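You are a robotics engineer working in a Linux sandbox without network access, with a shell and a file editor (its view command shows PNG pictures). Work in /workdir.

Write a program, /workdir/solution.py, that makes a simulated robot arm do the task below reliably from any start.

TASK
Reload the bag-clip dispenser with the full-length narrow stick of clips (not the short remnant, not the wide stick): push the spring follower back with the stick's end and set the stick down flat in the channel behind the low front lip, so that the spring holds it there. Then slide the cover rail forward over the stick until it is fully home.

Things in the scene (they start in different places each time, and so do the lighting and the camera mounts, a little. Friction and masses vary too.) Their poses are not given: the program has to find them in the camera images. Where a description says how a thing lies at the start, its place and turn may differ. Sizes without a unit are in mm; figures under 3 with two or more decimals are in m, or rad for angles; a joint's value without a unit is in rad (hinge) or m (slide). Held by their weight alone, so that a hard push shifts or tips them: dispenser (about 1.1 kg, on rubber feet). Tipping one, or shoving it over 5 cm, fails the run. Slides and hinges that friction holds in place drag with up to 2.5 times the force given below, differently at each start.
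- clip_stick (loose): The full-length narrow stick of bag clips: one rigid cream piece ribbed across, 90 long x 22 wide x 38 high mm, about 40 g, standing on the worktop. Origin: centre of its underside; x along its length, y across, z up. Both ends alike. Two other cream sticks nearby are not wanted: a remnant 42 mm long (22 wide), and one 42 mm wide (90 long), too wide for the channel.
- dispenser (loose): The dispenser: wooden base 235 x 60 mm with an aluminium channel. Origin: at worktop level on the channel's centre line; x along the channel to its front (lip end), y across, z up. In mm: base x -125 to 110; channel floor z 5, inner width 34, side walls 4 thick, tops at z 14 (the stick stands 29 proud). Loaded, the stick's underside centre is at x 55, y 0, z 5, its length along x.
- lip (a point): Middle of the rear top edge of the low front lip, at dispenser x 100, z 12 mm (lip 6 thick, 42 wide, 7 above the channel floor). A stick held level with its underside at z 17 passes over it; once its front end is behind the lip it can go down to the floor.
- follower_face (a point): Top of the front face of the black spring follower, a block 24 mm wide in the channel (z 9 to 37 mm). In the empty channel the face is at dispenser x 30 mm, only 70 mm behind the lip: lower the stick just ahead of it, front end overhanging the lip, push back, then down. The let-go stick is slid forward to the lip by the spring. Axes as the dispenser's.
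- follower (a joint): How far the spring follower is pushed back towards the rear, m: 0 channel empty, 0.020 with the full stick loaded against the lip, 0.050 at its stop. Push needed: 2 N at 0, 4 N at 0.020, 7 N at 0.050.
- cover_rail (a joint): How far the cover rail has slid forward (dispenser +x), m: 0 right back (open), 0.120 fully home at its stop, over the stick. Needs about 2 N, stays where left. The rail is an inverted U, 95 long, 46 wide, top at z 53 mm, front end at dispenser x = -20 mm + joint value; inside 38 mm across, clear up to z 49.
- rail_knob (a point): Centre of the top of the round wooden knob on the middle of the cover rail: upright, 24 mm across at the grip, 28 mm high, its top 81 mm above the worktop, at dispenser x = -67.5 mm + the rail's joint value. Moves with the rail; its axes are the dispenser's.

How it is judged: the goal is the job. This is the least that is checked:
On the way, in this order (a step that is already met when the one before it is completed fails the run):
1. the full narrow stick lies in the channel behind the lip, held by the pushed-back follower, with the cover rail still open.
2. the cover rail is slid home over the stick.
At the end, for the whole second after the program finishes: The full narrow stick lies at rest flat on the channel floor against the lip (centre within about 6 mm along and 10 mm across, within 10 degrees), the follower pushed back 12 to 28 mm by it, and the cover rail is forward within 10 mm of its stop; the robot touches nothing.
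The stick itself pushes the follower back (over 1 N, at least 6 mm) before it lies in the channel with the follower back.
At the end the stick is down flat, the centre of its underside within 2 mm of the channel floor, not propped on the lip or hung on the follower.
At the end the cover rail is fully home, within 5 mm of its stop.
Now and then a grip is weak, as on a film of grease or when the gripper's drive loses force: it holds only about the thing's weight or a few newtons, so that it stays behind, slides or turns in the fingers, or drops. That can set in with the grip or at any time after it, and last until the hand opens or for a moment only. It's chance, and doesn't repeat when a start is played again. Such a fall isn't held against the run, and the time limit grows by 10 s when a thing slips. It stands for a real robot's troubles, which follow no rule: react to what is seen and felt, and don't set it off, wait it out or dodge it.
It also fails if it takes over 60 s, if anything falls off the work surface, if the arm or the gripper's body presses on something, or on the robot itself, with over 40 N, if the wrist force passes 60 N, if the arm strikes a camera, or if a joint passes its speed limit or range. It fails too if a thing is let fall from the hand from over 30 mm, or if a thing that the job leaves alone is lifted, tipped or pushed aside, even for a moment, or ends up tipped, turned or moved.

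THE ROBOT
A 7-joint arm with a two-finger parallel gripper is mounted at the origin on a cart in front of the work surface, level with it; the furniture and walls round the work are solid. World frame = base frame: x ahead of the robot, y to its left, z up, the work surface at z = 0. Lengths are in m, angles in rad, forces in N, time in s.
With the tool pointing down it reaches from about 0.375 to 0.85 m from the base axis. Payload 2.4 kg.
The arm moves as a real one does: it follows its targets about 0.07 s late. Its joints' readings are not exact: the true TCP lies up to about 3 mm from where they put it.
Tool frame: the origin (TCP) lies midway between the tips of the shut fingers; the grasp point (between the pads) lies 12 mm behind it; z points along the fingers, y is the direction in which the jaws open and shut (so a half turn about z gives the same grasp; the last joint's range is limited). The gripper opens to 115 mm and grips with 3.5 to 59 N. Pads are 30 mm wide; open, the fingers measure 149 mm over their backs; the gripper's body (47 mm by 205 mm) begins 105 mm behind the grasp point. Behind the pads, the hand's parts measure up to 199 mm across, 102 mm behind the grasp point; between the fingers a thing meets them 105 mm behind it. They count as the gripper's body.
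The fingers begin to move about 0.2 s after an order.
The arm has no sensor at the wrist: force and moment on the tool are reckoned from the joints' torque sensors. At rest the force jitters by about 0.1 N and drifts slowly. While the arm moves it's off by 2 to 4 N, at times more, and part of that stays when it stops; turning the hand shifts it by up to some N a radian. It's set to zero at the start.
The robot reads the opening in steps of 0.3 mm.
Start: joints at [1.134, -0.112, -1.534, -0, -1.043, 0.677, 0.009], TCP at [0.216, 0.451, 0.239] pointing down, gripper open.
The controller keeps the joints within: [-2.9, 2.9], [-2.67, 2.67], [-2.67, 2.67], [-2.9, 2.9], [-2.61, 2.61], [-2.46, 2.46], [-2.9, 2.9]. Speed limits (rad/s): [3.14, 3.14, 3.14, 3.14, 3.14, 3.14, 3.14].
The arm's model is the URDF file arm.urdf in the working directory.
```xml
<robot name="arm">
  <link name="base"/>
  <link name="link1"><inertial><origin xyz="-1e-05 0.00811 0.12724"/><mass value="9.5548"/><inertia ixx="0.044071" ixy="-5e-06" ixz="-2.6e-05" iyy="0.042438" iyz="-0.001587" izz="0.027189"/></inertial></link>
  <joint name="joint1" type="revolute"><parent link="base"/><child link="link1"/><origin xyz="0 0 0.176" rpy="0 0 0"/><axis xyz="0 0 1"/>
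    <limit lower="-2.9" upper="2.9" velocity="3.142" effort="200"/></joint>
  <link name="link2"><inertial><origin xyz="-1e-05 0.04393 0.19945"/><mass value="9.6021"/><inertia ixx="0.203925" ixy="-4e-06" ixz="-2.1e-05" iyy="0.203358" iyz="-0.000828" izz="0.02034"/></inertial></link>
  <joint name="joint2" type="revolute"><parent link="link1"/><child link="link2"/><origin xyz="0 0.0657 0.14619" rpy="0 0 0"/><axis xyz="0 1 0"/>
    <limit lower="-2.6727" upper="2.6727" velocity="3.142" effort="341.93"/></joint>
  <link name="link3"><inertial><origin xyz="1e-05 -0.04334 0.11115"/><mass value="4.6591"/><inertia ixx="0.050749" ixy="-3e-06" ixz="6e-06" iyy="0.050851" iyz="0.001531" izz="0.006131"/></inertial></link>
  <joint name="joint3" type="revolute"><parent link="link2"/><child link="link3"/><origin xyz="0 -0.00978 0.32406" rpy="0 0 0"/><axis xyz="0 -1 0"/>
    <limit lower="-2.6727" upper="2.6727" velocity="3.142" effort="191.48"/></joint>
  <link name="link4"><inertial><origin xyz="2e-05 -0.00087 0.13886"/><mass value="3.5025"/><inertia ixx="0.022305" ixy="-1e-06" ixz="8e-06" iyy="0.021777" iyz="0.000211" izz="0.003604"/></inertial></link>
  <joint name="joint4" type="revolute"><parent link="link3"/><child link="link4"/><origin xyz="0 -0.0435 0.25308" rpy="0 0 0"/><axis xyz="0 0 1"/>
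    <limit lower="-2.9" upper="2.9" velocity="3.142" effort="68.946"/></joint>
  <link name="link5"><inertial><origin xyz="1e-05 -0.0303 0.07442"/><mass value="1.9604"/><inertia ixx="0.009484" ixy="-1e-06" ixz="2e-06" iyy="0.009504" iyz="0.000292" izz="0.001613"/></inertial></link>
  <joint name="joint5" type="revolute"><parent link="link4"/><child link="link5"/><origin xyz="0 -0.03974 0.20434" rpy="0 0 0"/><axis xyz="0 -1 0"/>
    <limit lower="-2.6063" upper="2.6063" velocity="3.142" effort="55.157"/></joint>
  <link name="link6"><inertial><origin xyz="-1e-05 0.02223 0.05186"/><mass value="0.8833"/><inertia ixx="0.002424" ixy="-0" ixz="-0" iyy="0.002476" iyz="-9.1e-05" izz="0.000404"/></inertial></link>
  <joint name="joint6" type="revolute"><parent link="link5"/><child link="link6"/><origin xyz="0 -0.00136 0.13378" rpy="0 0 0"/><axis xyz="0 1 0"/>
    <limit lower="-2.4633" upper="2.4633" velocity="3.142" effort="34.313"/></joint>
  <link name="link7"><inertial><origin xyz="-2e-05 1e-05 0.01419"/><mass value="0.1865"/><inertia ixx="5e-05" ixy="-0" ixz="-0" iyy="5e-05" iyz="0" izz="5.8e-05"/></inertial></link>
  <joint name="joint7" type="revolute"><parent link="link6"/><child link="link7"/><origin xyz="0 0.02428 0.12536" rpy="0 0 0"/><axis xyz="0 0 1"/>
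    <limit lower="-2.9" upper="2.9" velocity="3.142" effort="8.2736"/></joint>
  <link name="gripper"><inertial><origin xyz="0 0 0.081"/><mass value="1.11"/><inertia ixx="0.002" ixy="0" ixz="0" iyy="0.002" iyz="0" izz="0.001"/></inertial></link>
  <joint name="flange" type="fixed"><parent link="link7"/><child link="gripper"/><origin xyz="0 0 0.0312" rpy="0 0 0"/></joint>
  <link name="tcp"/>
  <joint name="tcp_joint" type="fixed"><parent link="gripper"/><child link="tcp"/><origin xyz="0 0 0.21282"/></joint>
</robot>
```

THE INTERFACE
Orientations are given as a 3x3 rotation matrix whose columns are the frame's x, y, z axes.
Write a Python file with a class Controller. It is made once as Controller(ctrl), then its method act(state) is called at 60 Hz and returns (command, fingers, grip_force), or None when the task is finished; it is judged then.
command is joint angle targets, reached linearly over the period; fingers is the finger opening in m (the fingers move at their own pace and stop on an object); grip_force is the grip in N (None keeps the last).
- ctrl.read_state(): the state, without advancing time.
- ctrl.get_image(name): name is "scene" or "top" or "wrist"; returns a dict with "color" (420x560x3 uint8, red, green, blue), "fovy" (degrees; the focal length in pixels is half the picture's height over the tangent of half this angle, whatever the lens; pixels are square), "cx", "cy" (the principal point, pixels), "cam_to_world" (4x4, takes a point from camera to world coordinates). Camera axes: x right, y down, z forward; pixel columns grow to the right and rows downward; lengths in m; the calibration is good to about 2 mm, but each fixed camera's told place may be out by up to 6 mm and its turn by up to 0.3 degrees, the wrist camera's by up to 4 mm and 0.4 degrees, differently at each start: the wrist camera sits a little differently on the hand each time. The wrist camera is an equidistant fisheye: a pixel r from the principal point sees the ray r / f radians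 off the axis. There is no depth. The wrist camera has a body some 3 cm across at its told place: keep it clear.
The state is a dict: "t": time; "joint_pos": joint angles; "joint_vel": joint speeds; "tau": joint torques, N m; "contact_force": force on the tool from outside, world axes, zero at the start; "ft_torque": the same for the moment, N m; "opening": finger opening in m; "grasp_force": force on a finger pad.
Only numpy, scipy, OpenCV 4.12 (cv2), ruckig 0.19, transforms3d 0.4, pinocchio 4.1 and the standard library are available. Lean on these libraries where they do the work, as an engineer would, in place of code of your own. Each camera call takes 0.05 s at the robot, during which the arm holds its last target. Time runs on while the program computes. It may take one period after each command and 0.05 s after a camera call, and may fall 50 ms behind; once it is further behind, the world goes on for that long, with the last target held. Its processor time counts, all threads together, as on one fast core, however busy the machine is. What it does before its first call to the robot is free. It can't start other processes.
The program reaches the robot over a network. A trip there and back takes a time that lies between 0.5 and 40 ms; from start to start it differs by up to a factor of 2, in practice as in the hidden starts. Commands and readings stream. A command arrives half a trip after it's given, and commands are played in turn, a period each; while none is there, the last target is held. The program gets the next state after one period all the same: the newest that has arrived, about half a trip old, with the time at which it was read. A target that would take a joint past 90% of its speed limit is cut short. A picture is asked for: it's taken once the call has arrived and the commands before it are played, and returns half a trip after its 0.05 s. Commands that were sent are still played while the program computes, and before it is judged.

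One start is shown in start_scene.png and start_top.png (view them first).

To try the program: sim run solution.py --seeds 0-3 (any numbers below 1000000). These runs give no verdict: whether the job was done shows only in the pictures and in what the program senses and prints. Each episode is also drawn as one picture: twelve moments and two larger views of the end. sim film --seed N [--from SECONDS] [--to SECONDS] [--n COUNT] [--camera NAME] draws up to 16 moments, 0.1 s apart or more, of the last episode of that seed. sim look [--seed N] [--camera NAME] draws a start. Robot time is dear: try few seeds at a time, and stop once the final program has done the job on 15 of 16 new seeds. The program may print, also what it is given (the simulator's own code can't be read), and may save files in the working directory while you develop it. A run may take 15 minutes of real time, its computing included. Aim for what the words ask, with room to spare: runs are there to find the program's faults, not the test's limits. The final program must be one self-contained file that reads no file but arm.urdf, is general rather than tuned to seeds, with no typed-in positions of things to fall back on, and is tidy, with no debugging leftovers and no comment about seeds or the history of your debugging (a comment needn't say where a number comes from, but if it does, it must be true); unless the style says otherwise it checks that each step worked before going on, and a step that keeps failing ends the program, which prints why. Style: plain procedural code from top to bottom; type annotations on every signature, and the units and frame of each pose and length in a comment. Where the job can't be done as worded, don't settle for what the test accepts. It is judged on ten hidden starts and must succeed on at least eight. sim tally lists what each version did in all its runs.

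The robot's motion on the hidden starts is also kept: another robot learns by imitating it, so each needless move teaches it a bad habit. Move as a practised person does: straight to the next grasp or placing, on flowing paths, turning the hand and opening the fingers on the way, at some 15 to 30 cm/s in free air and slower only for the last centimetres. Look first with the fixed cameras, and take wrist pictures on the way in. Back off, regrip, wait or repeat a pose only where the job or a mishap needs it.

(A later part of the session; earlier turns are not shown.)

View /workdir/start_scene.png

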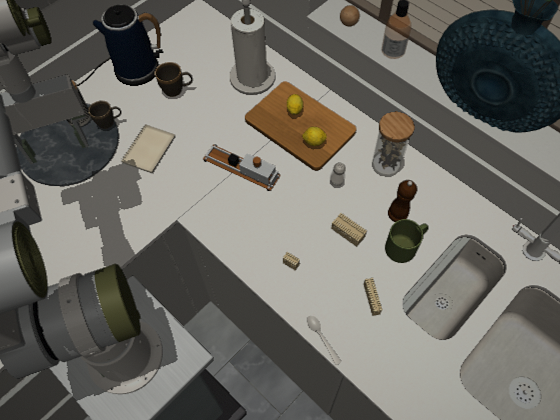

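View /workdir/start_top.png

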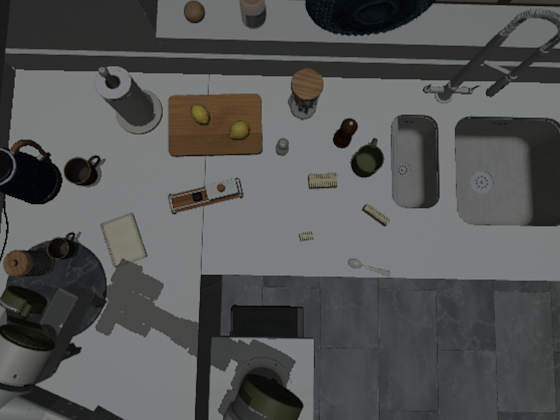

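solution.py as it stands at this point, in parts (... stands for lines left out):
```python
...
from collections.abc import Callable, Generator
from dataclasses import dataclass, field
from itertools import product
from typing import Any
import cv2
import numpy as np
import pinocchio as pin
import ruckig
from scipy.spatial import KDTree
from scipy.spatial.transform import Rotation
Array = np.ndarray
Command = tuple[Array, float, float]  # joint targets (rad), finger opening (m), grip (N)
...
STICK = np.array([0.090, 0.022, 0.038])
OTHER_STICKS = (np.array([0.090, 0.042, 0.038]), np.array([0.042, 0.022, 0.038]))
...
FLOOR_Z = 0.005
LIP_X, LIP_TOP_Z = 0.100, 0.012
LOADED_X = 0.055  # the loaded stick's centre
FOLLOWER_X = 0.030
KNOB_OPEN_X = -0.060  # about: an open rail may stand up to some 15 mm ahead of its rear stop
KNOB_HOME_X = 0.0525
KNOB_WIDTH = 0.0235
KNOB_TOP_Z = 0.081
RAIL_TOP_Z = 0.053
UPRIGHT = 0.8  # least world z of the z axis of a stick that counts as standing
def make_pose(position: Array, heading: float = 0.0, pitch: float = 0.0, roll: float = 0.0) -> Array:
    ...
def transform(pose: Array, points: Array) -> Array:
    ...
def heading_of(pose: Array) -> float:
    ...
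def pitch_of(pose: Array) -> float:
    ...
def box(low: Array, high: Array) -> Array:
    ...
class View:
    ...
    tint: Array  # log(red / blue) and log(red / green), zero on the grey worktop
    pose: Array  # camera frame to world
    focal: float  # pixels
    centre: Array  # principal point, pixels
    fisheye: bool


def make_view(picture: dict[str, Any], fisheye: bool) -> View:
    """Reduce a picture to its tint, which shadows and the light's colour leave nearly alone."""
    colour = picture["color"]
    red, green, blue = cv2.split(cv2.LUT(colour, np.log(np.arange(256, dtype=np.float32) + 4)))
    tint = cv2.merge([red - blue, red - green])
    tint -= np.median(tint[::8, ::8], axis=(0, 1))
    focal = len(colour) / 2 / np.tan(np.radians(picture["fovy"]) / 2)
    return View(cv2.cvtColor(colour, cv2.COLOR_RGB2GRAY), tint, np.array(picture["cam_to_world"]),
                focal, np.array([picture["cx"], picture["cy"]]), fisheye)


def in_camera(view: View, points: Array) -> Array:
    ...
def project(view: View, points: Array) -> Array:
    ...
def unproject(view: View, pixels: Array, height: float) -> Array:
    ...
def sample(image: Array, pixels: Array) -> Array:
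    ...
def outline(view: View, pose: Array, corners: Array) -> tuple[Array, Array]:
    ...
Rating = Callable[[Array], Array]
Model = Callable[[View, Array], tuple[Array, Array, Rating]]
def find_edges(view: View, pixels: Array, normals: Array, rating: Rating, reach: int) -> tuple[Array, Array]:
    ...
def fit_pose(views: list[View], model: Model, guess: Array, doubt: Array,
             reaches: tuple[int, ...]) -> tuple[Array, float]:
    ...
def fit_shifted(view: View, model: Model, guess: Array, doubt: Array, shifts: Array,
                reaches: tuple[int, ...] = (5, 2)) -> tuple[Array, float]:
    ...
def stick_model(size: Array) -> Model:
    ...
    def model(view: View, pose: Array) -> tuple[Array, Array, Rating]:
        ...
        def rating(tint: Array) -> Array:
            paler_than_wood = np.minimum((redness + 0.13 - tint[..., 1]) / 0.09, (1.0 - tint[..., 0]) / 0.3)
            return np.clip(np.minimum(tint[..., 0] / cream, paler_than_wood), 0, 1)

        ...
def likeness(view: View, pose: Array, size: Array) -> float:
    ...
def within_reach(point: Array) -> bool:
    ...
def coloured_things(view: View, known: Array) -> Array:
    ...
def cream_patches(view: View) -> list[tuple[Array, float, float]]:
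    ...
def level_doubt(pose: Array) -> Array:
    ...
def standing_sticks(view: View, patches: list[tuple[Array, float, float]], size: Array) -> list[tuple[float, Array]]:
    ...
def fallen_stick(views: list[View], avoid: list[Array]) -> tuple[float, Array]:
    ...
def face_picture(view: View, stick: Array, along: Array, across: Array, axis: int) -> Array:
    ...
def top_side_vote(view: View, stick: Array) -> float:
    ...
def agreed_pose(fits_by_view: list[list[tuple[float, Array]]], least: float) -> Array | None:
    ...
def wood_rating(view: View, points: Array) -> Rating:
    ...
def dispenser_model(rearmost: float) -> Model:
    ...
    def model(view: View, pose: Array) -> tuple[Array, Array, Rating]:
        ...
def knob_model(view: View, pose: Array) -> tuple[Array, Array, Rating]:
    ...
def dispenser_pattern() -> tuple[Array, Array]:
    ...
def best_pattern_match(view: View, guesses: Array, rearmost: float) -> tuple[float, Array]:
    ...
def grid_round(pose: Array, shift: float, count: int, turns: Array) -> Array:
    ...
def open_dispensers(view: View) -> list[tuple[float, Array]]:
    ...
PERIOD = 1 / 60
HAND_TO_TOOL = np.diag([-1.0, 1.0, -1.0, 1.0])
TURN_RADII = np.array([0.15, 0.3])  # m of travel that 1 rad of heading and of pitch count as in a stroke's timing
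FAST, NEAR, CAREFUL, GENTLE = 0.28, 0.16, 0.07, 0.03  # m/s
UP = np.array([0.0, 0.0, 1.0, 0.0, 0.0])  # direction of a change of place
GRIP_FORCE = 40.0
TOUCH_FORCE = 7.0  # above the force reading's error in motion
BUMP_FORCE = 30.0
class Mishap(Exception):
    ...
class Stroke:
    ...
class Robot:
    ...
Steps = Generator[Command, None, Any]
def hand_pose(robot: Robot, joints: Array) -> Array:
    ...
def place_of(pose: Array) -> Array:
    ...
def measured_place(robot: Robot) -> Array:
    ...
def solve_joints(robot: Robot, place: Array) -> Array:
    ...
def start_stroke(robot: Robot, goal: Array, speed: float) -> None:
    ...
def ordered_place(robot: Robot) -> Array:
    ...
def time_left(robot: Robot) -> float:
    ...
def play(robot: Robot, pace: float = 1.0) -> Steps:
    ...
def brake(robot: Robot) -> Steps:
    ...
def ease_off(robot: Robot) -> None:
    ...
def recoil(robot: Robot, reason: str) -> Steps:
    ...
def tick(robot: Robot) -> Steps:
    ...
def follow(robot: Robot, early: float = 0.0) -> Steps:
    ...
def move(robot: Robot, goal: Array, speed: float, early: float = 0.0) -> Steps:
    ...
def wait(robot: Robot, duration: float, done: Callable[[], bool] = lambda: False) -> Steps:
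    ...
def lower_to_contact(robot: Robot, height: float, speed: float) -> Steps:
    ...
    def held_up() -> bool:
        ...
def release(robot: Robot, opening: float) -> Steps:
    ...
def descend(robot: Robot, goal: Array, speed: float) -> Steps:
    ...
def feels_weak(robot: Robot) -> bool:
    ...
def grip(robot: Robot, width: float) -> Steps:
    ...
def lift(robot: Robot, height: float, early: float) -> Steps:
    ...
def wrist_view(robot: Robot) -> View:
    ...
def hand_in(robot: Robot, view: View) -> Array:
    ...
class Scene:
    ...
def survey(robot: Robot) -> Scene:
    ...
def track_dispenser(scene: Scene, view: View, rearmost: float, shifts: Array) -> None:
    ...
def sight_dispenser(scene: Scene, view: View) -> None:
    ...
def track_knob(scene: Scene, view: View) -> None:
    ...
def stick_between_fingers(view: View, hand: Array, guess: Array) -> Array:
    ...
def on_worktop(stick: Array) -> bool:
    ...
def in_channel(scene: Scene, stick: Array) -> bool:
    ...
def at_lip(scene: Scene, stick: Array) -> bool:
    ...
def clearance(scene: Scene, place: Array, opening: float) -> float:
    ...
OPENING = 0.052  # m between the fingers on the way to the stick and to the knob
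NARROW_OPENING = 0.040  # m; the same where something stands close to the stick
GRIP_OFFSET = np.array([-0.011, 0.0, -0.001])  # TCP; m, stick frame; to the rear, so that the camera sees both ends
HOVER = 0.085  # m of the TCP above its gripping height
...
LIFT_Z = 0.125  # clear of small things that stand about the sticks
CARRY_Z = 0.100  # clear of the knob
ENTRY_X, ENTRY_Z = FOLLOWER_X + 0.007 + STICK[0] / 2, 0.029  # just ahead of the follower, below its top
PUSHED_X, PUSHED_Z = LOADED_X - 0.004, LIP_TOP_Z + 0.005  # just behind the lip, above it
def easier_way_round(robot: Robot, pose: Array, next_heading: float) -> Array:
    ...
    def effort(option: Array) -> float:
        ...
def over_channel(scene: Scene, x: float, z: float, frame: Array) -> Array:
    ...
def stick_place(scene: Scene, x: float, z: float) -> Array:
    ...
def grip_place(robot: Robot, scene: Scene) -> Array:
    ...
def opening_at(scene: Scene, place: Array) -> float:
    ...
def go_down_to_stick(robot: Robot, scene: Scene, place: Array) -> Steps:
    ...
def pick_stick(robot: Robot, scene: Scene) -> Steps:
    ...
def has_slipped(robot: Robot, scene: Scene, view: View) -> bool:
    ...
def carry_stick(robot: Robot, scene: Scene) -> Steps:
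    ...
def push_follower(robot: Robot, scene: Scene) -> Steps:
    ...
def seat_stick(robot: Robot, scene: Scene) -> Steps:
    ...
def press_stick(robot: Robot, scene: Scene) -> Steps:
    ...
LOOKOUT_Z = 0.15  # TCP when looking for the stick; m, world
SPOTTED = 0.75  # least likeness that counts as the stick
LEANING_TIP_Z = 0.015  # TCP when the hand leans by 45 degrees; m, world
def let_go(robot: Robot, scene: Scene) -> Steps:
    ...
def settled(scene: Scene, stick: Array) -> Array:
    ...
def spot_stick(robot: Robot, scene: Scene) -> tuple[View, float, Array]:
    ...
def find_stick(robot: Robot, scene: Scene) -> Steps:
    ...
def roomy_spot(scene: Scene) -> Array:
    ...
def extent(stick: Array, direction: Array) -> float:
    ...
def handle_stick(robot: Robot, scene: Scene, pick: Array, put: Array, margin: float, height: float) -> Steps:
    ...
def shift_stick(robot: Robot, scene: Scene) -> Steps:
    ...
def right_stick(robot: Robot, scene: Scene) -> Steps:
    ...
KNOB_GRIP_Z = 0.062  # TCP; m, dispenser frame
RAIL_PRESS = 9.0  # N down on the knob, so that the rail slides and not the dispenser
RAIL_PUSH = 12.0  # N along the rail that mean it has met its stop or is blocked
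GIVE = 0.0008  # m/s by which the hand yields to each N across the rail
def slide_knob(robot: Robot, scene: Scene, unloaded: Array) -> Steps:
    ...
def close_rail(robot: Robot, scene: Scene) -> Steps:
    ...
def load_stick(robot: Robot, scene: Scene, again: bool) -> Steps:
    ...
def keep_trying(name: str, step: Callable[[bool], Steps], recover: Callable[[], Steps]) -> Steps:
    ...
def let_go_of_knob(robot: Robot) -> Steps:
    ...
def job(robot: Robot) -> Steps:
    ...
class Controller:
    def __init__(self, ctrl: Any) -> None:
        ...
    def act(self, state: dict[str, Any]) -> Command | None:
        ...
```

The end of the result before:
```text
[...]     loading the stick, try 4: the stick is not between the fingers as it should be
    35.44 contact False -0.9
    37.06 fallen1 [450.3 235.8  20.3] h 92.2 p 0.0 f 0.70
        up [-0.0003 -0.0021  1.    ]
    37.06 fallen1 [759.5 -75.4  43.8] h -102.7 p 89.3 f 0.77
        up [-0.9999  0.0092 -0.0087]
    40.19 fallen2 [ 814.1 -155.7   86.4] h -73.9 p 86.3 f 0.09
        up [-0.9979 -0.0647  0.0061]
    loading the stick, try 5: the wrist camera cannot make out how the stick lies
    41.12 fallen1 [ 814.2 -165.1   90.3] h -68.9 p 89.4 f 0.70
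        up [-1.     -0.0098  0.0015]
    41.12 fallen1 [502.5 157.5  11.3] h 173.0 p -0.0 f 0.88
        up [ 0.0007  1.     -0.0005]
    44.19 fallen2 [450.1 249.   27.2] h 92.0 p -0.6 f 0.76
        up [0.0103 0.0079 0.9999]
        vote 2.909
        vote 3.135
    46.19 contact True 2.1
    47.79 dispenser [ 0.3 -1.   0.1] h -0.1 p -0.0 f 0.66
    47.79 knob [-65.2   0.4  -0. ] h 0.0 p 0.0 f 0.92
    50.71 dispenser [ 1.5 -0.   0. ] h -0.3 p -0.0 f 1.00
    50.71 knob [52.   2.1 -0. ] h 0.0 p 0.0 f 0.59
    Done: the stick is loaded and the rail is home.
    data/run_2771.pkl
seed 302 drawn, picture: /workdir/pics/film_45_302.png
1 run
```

```bash
cd /workdir && cat > t13.py <<'E'
import pickle,sys,numpy as np,cv2,solution as S
log,pics,notes=pickle.load(open('data/run_2771.pkl','rb'))
T=[];U=[];sm=S.stick_model(S.STICK)
sel=[n for n in notes if n[1]=='held']
for i,n,px,pose,vp in [sel[k] for k in (0,1,4,6,7,8)]:
    v=S.make_view(pics[i][2],True);v.pose=vp
    r=sm(v,pose)[2](v.tint)
    big=lambda a:cv2.resize(a[130:330,250:330],None,fx=4,fy=4,interpolation=cv2.INTER_NEAREST)
    im=big(pics[i][2]['color'][...,::-1]).copy();rr=cv2.cvtColor(big((r*255).astype(np.uint8)),cv2.COLOR_GRAY2BGR)
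    for p in px:
        for a in(im,rr): cv2.circle(a,(int((p[0]-250+.5)*4),int((p[1]-130+.5)*4)),1,(0,0,255),-1)
    T.append(im);U.append(rr)
    c=pics[i][2]['color'].astype(float)+4
    print(pics[i][0],np.median(np.log(c[::8,::8,0]/c[::8,::8,2])),np.median(np.log(c[::8,::8,0]/c[::8,::8,1])),[tuple(pics[i][2]['color'][y,289].tolist()) for y in (175,200,240,280,300)])
cv2.imwrite('m1.png',np.vstack([np.hstack(T),np.hstack(U)]))
E
python t13.py
```

View /workdir/m1.png

```text
4.8083 0.11342150030832016 0.026352031745284193 [(122, 109, 82), (158, 138, 104), (114, 99, 74), (133, 115, 83), (148, 128, 93)]
7.5583 -0.04765508990216244 -0.020513539833102903 [(148, 129, 93), (195, 199, 176), (156, 137, 99), (137, 118, 86), (156, 134, 98)]
21.5667 -0.049271049006782794 -0.02030526616074557 [(194, 197, 178), (178, 168, 130), (162, 141, 101), (157, 135, 98), (140, 119, 87)]
31.1167 -0.049271049006782794 -0.020408871631207123 [(197, 197, 166), (194, 198, 167), (162, 140, 102), (160, 139, 101), (153, 132, 95)]
33.3 -0.05599426935457494 -0.021164811192043272 [(188, 189, 160), (186, 189, 161), (156, 136, 99), (151, 131, 95), (147, 127, 90)]
34.1083 -0.055710607014005833 -0.020943173845243135 [(190, 190, 161), (187, 191, 162), (190, 193, 161), (153, 132, 95), (149, 128, 92)]
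```

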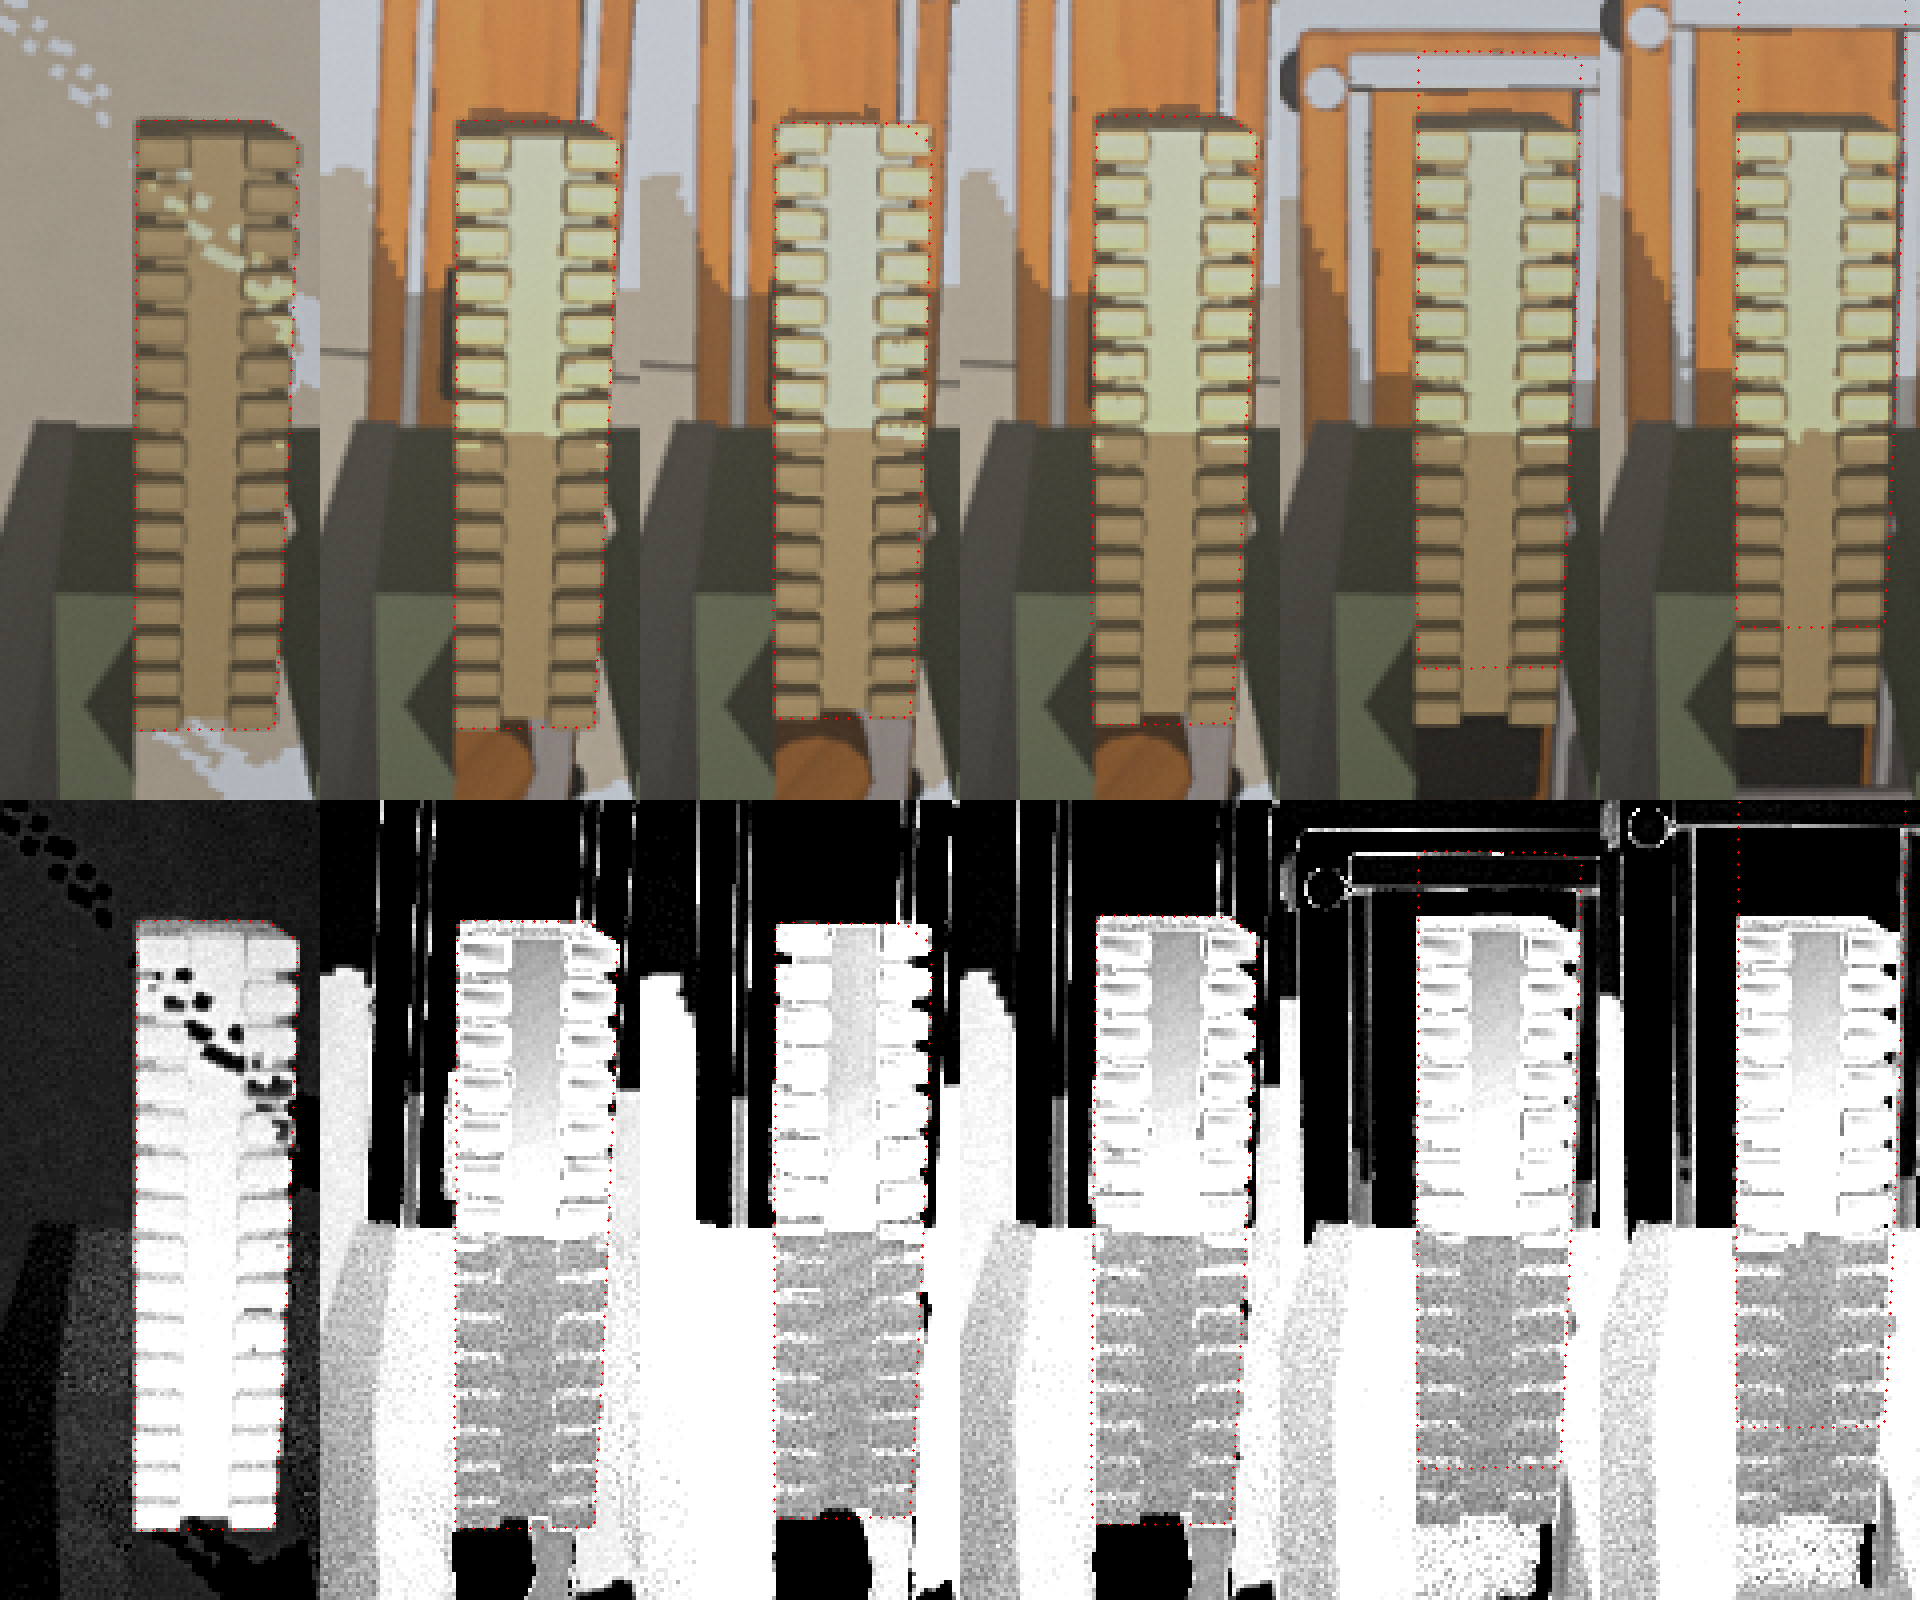

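```bash
cd /workdir && cat > t14.py <<'E'
import pickle,glob,numpy as np,cv2,solution as S
np.set_printoptions(precision=2,suppress=True,linewidth=220,sign=' ',floatmode='fixed')
for f in sorted(glob.glob('data/run_[0-9]*.pkl')):
    log,pics,notes=pickle.load(open(f,'rb'));out=[]
    for k in (0,1,2,4):
        c=pics[k][2]['color'][::4,::4].astype(np.float32);g=c@[.3,.59,.11];l=np.log(c+4);t=np.stack([l[...,0]-l[...,2],l[...,0]-l[...,1]],-1)
        top=np.quantile(g,.95);br=g>.9*top;sh=(g>.55*top)&(g<.86*top)
        b=np.median(t[br],0);s=np.median(t[sh],0);m=np.median(t,(0,1))
        out.append(f"{top:3.0f}/{np.quantile(g,.999):3.0f} {br.mean():.2f} {sh.mean():.2f} b-m{(b-m)[0]: .2f} s-m{(s-m)[0]: .2f}")
    print(f[9:13],' | '.join(out),f"min held {min([1]):d}"[:0])
E
python t14.py; python - <<'E'
import pickle,numpy as np,cv2
log,pics,notes=pickle.load(open('/workdir/data/run_2771.pkl','rb'))
print([(round(t,1),n) for t,n,p in pics])
cv2.imwrite('/workdir/m1.png',np.vstack([np.hstack([pics[k][2]['color'][...,::-1] for k in r]) for r in((0,1,2),(4,-12,-11),(-3,-2,-1))]))
E
```

View /workdir/m1.png

```text
1374 135/142 0.36 0.18 b-m 0.00 s-m 0.00 | 210/221 0.30 0.15 b-m 0.00 s-m 0.00 | 186/195 0.45 0.09 b-m 0.00 s-m 0.00 | 186/191 0.42 0.10 b-m 0.00 s-m 0.00 
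1506 124/127 0.36 0.20 b-m 0.00 s-m-0.00 | 194/197 0.34 0.17 b-m 0.00 s-m 0.01 | 201/204 0.47 0.17 b-m 0.00 s-m-0.00 | 220/226 0.40 0.20 b-m-0.01 s-m 0.01 
1589 125/128 0.32 0.20 b-m-0.01 s-m 0.01 | 191/195 0.28 0.20 b-m-0.00 s-m 0.00 | 207/211 0.29 0.17 b-m-0.01 s-m 0.00 | 206/209 0.36 0.20 b-m-0.01 s-m 0.01 
1685 133/137 0.37 0.27 b-m 0.00 s-m-0.01 | 195/199 0.35 0.18 b-m 0.00 s-m 0.02 | 219/226 0.31 0.18 b-m-0.01 s-m 0.01 | 218/225 0.33 0.24 b-m-0.01 s-m 0.01 
2011 133/136 0.36 0.23 b-m-0.02 s-m 0.02 | 178/183 0.32 0.17 b-m-0.04 s-m 0.02 | 203/205 0.43 0.15 b-m-0.07 s-m 0.01 | 204/206 0.48 0.13 b-m-0.07 s-m 0.37 
2576 131/135 0.39 0.18 b-m-0.00 s-m 0.03 | 189/193 0.36 0.18 b-m-0.01 s-m 0.04 | 201/204 0.50 0.14 b-m-0.01 s-m 0.06 | 216/221 0.40 0.23 b-m-0.05 s-m 0.85 
2611 134/138 0.37 0.18 b-m-0.00 s-m 0.02 | 195/199 0.34 0.18 b-m-0.03 s-m 0.02 | 231/239 0.29 0.26 b-m-0.03 s-m 0.00 | 230/237 0.29 0.30 b-m-0.03 s-m 0.01 
2771 124/128 0.39 0.19 b-m-0.00 s-m 0.03 | 192/196 0.36 0.19 b-m-0.03 s-m 0.10 | 183/185 0.41 0.23 b-m-0.10 s-m 0.10 | 199/202 0.53 0.13 b-m-0.01 s-m 0.20 
2870 133/142 0.35 0.19 b-m-0.00 s-m 0.00 | 188/192 0.33 0.17 b-m-0.00 s-m 0.01 | 225/231 0.46 0.09 b-m-0.00 s-m 0.01 | 224/235 0.40 0.09 b-m-0.00 s-m 0.90 
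3064 135/139 0.37 0.19 b-m 0.00 s-m 0.00 | 185/189 0.34 0.17 b-m-0.00 s-m 0.02 | 213/216 0.54 0.12 b-m 0.00 s-m 0.01 | 211/215 0.39 0.20 b-m-0.00 s-m 0.30 
3235 131/134 0.35 0.18 b-m-0.01 s-m 0.02 | 201/205 0.33 0.15 b-m-0.01 s-m 0.01 | 223/229 0.28 0.11 b-m-0.02 s-m 0.01 | 223/229 0.30 0.11 b-m-0.02 s-m 0.01 
3315 128/131 0.39 0.21 b-m-0.00 s-m 0.02 | 184/188 0.37 0.18 b-m-0.01 s-m 0.04 | 204/207 0.41 0.20 b-m-0.04 s-m 0.02 | 199/201 0.44 0.21 b-m-0.02 s-m 0.04 
3457 128/132 0.38 0.18 b-m-0.00 s-m 0.03 | 200/205 0.36 0.16 b-m-0.02 s-m 0.05 | 225/233 0.34 0.21 b-m-0.12 s-m 0.01 | 232/242 0.35 0.24 b-m-0.11 s-m 0.02 
3818 114/118 0.38 0.18 b-m-0.00 s-m 0.03 | 198/203 0.36 0.19 b-m-0.01 s-m 0.04 | 173/177 0.50 0.08 b-m-0.01 s-m 0.05 | 185/190 0.45 0.16 b-m-0.01 s-m 0.06 
3832 134/138 0.30 0.26 b-m 0.00 s-m 0.00 | 188/195 0.23 0.25 b-m 0.00 s-m 0.00 | 227/233 0.25 0.27 b-m-0.02 s-m 0.00 | 213/217 0.39 0.14 b-m-0.01 s-m 0.01 
4612 131/137 0.35 0.16 b-m 0.00 s-m 0.01 | 194/200 0.29 0.15 b-m-0.00 s-m 0.00 | 203/208 0.43 0.07 b-m-0.00 s-m 0.87 | 199/204 0.50 0.04 b-m 0.00 s-m 0.26 
5084 129/135 0.34 0.25 b-m-0.00 s-m 0.00 | 183/187 0.33 0.19 b-m 0.00 s-m 0.00 | 223/231 0.35 0.17 b-m-0.00 s-m 0.01 | 224/233 0.34 0.17 b-m-0.00 s-m 0.01 
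5769 113/117 0.39 0.15 b-m-0.00 s-m 0.03 | 200/204 0.33 0.17 b-m-0.00 s-m 0.03 | 203/208 0.50 0.10 b-m-0.01 s-m 0.03 | 223/230 0.35 0.22 b-m-0.03 s-m 0.92 
5886 128/133 0.32 0.33 b-m 0.00 s-m 0.00 | 200/206 0.30 0.30 b-m 0.00 s-m 0.00 | 217/221 0.31 0.40 b-m-0.01 s-m 0.00 | 217/220 0.38 0.16 b-m-0.01 s-m 0.26 
6091 126/129 0.37 0.19 b-m-0.02 s-m 0.01 | 187/191 0.34 0.14 b-m-0.01 s-m 0.03 | 211/217 0.44 0.04 b-m-0.01 s-m 0.00 | 205/210 0.45 0.06 b-m-0.01 s-m-0.01 
6359 133/139 0.37 0.22 b-m 0.00 s-m 0.00 | 176/180 0.33 0.16 b-m-0.00 s-m 0.01 | 213/216 0.44 0.12 b-m-0.00 s-m 0.00 | 216/221 0.47 0.15 b-m-0.00 s-m 0.00 
7842 133/142 0.36 0.18 b-m 0.00 s-m 0.00 | 198/202 0.34 0.16 b-m 0.00 s-m 0.01 | 192/199 0.50 0.03 b-m 0.00 s-m 0.01 | 186/194 0.50 0.05 b-m 0.00 s-m 0.09 
9193 134/138 0.37 0.18 b-m-0.01 s-m 0.01 | 203/207 0.34 0.16 b-m-0.00 s-m 0.03 | 220/225 0.36 0.20 b-m-0.02 s-m 0.01 | 227/232 0.49 0.09 b-m-0.00 s-m 0.04 
9459 135/139 0.37 0.23 b-m 0.00 s-m-0.01 | 189/194 0.34 0.20 b-m 0.00 s-m 0.01 | 225/232 0.32 0.22 b-m-0.02 s-m 0.01 | 215/225 0.42 0.18 b-m-0.00 s-m 0.00 
9862 109/112 0.39 0.20 b-m-0.00 s-m 0.01 | 197/201 0.37 0.19 b-m-0.00 s-m 0.02 | 183/187 0.38 0.23 b-m-0.01 s-m 0.02 | 192/196 0.48 0.16 b-m-0.01 s-m 0.02 
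[(0.0, 'top'), (0.0, 'scene'), (3.5, 'wrist'), (4.8, 'wrist'), (7.6, 'wrist'), (13.0, 'wrist'), (13.2, 'wrist'), (14.5, 'wrist'), (17.4, 'wrist'), (17.4, 'wrist'), (18.8, 'wrist'), (21.6, 'wrist'), (26.9, 'wrist'), (27.0, 'wrist'), (28.4, 'wrist'), (31.1, 'wrist'), (33.3, 'wrist'), (34.1, 'wrist'), (37.1, 'wrist'), (37.1, 'scene'), (39.2, 'wrist'), (40.2, 'wrist'), (41.1, 'wrist'), (41.1, 'scene'), (43.2, 'wrist'), (44.2, 'wrist'), (47.8, 'wrist'), (50.7, 'wrist')]
```

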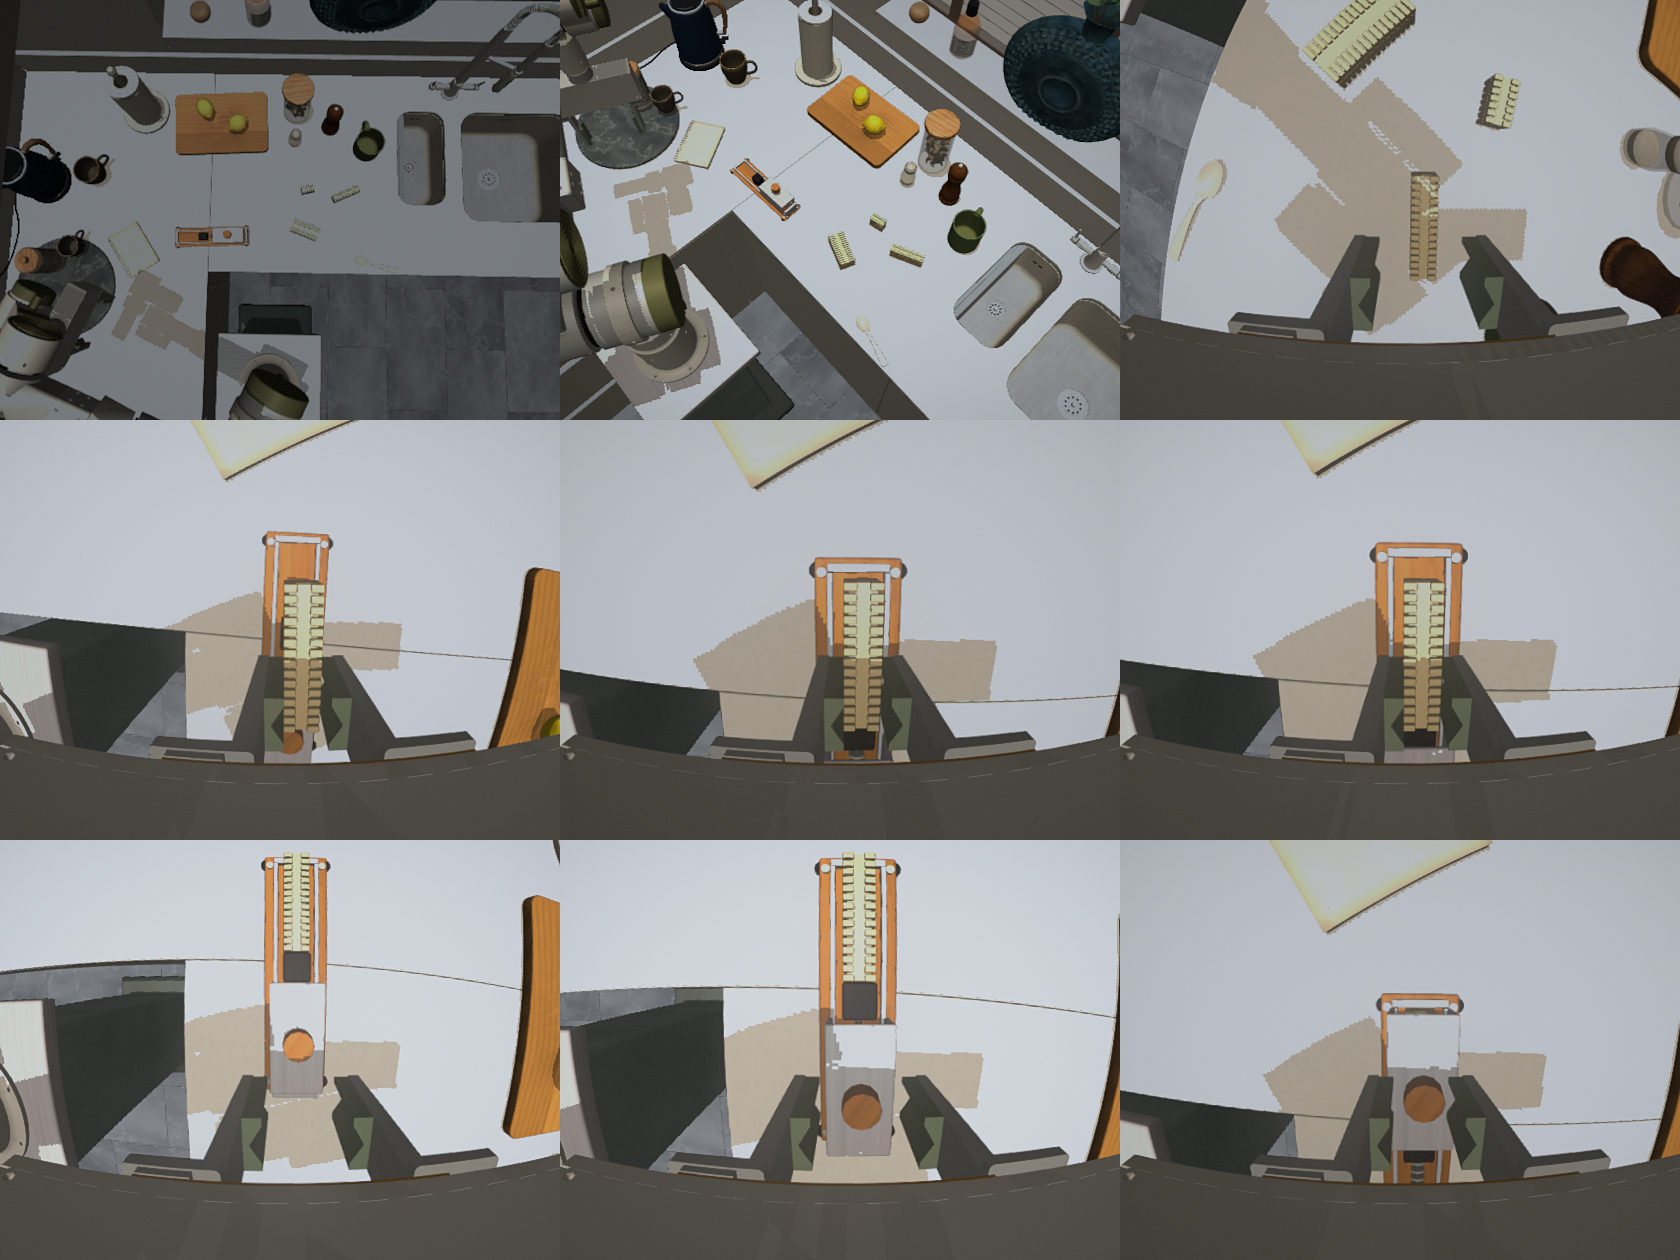

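```bash
cd /workdir && cp solution.py old_solution.py && python - <<'E'
def sub(f,a,b):
    s=open(f).read();assert s.count(a)==1,(f,a,s.count(a));open(f,'w').write(s.replace(a,b))
sub('p1.py','''def make_view(picture''','''def neutral_tint(grey: Array, tint: Array) -> Array:
    """The tint of grey at each pixel of a wrist picture: the worktop's where bright, the gripper's elsewhere.

    The two differ when glare bleaches the worktop to white.
    """
    levels, tints = grey[::8, ::8], tint[::8, ::8]
    top = np.quantile(levels, 0.97)
    bright, shaded = np.median(tints[levels > 0.9 * top], axis=0), np.median(tints[levels < 0.8 * top], axis=0)
    share = np.clip((np.arange(256) / top - 0.86) / 0.07, 0, 1)
    return (shaded + np.outer(share, bright - shaded)).astype(np.float32).take(grey, axis=0)


def make_view(picture''')
sub('p1.py','''    tint = cv2.merge([red - blue, red - green])
    tint -= np.median(tint[::8, ::8], axis=(0, 1))
''','''    grey, tint = cv2.cvtColor(colour, cv2.COLOR_RGB2GRAY), cv2.merge([red - blue, red - green])
    tint -= neutral_tint(grey, tint) if fisheye else np.median(tint[::8, ::8], axis=(0, 1))
''')
sub('p1.py','''    return View(cv2.cvtColor(colour, cv2.COLOR_RGB2GRAY), tint, np.array(picture["cam_to_world"]),
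                focal, np.array([picture["cx"], picture["cy"]]), fisheye)''','''    return View(grey, tint, np.array(picture["cam_to_world"]), focal, np.array([picture["cx"], picture["cy"]]), fisheye)''')
sub('p1.py','''            return np.clip(np.minimum(tint[..., 0] / cream, paler_than_wood), 0, 1)''','''            redder_than_pads = (tint[..., 1] + 0.09) / 0.05
            return np.clip(np.min([tint[..., 0] / cream, paler_than_wood, redder_than_pads], axis=0), 0, 1)''')
E
cat p1.py p2.py p3.py > solution.py
cat > t15.py <<'E'
import pickle,glob,time,numpy as np,cv2,solution as N,old_solution as O
cv2.setNumThreads(1)
np.set_printoptions(precision=1,suppress=True,linewidth=220)
R={}
for f in sorted(glob.glob('data/run_[0-9]*.pkl')):
    log,pics,notes=pickle.load(open(f,'rb'))
    for nt in notes:
        if len(nt)<5: continue
        i,n,px,pose,vp=nt
        if pics[i][1]!='wrist': continue
        r=[]
        for S in(O,N):
            v=S.make_view(pics[i][2],True);v.pose=vp
            if n=='held':
                p,fd=S.fit_shifted(v,S.stick_model(S.STICK),pose@S.make_pose([-.01*(f[9:13]=='2771' and pics[i][0]>33),0,0]),np.array([0.01, 0.004, 0.005, 1e-5, 1e-5, 0.01]),np.array([0.0, -0.01, 0.01, 0.02]), (10, 4, 2))
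            elif n=='stick':
                p,_=S.fit_pose([v],S.stick_model(S.STICK),pose@S.make_pose([.005,.005,0]),np.array([0.02, 0.02, 0.003, 1e-5, 1e-5, 0.2]),(20, 10, 4, 2));fd=S.likeness(v,p,S.STICK)
            elif n=='knob':
                p,fd=S.fit_shifted(v,S.knob_model,pose,np.array([0.01, 0.002, 1e-5, 1e-5, 1e-5, 1e-5]),np.array([0.]))
            elif n=='dispenser':
                c=S.transform(np.linalg.inv(pose),vp[:3,3])
                p,fd=S.fit_shifted(v,S.dispenser_model(.065),pose,np.array([0.004, 0.003, 0.0005, 1e-5, 1e-5, 0.02]),np.array([0.]))
            elif n=='fallen1':
                fd,p=S.fallen_stick([v],[])
            else: break
            r.append((fd,p))
        else:
            d=(np.linalg.inv(r[0][1])@r[1][1])[:3,3]*1000
            R.setdefault(n,[]).append((r[0][0],r[1][0],np.abs(d).max()))
            if abs(r[0][0]-r[1][0])>.07 or np.abs(d).max()>1: print(f[9:13],f'{pics[i][0]:.1f}',n,f'{r[0][0]:.2f} {r[1][0]:.2f}',d)
for n,a in R.items():
    a=np.array(a);print(n,len(a),'mean',a.mean(0).round(2).tolist(),'low',np.sort(a[:,0])[:5].round(2).tolist(),np.sort(a[:,1])[:5].round(2).tolist())
for S in(O,N):
    t=time.time()
    for k in range(20): S.make_view(pics[3][2],True)
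    print((time.time()-t)/20)
E
python t15.py; python t13.py >/dev/null
```

View /workdir/m1.png

```text
2011 7.5 dispenser 0.97 0.88 [-0.1  0.  -0. ]
2576 53.3 dispenser 0.38 0.30 [-0.1  0.5  0. ]
2771 7.6 held 0.48 0.90 [ 0.3 -0.   1.1]
2771 13.0 fallen1 0.89 0.93 [-76.4 -47.5 143.1]
2771 17.4 fallen1 0.89 0.94 [-79.4 -32.1 146.6]
2771 21.6 held 0.53 0.78 [ 0.4 -0.   1.5]
2771 26.9 fallen1 0.88 0.94 [-78.5 -31.2 148.8]
2771 31.1 held 0.59 0.84 [ 0.4 -0.3  1.1]
2771 33.3 held 0.56 0.91 [ 0.4  0.3 -1.3]
2771 34.1 held 0.56 0.91 [-0.2 -0.1 -5.6]
2771 37.1 fallen1 0.70 0.80 [12.7  0.1  2.2]
3457 8.3 fallen1 0.95 0.97 [ 2.2 11.2 -1.8]
3818 11.7 dispenser 0.65 0.57 [-0.2 -0.   0. ]
6091 6.8 fallen1 0.96 0.96 [ 90.7 -20.8 -43.7]
stick 34 mean [0.95, 0.95, 0.17] low [0.87, 0.87, 0.87, 0.88, 0.9] [0.92, 0.92, 0.93, 0.93, 0.94]
held 107 mean [0.88, 0.9, 0.17] low [0.48, 0.53, 0.56, 0.56, 0.59] [0.78, 0.79, 0.79, 0.79, 0.82]
fallen1 20 mean [0.92, 0.94, 27.8] low [0.7, 0.79, 0.88, 0.89, 0.89] [0.79, 0.8, 0.91, 0.93, 0.93]
dispenser 138 mean [0.77, 0.77, 0.05] low [0.05, 0.09, 0.11, 0.32, 0.32] [0.05, 0.09, 0.11, 0.3, 0.32]
knob 51 mean [0.9, 0.9, 0.01] low [0.14, 0.15, 0.19, 0.23, 0.56] [0.14, 0.15, 0.19, 0.23, 0.62]
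0.001800835132598877
0.002217710018157959
```

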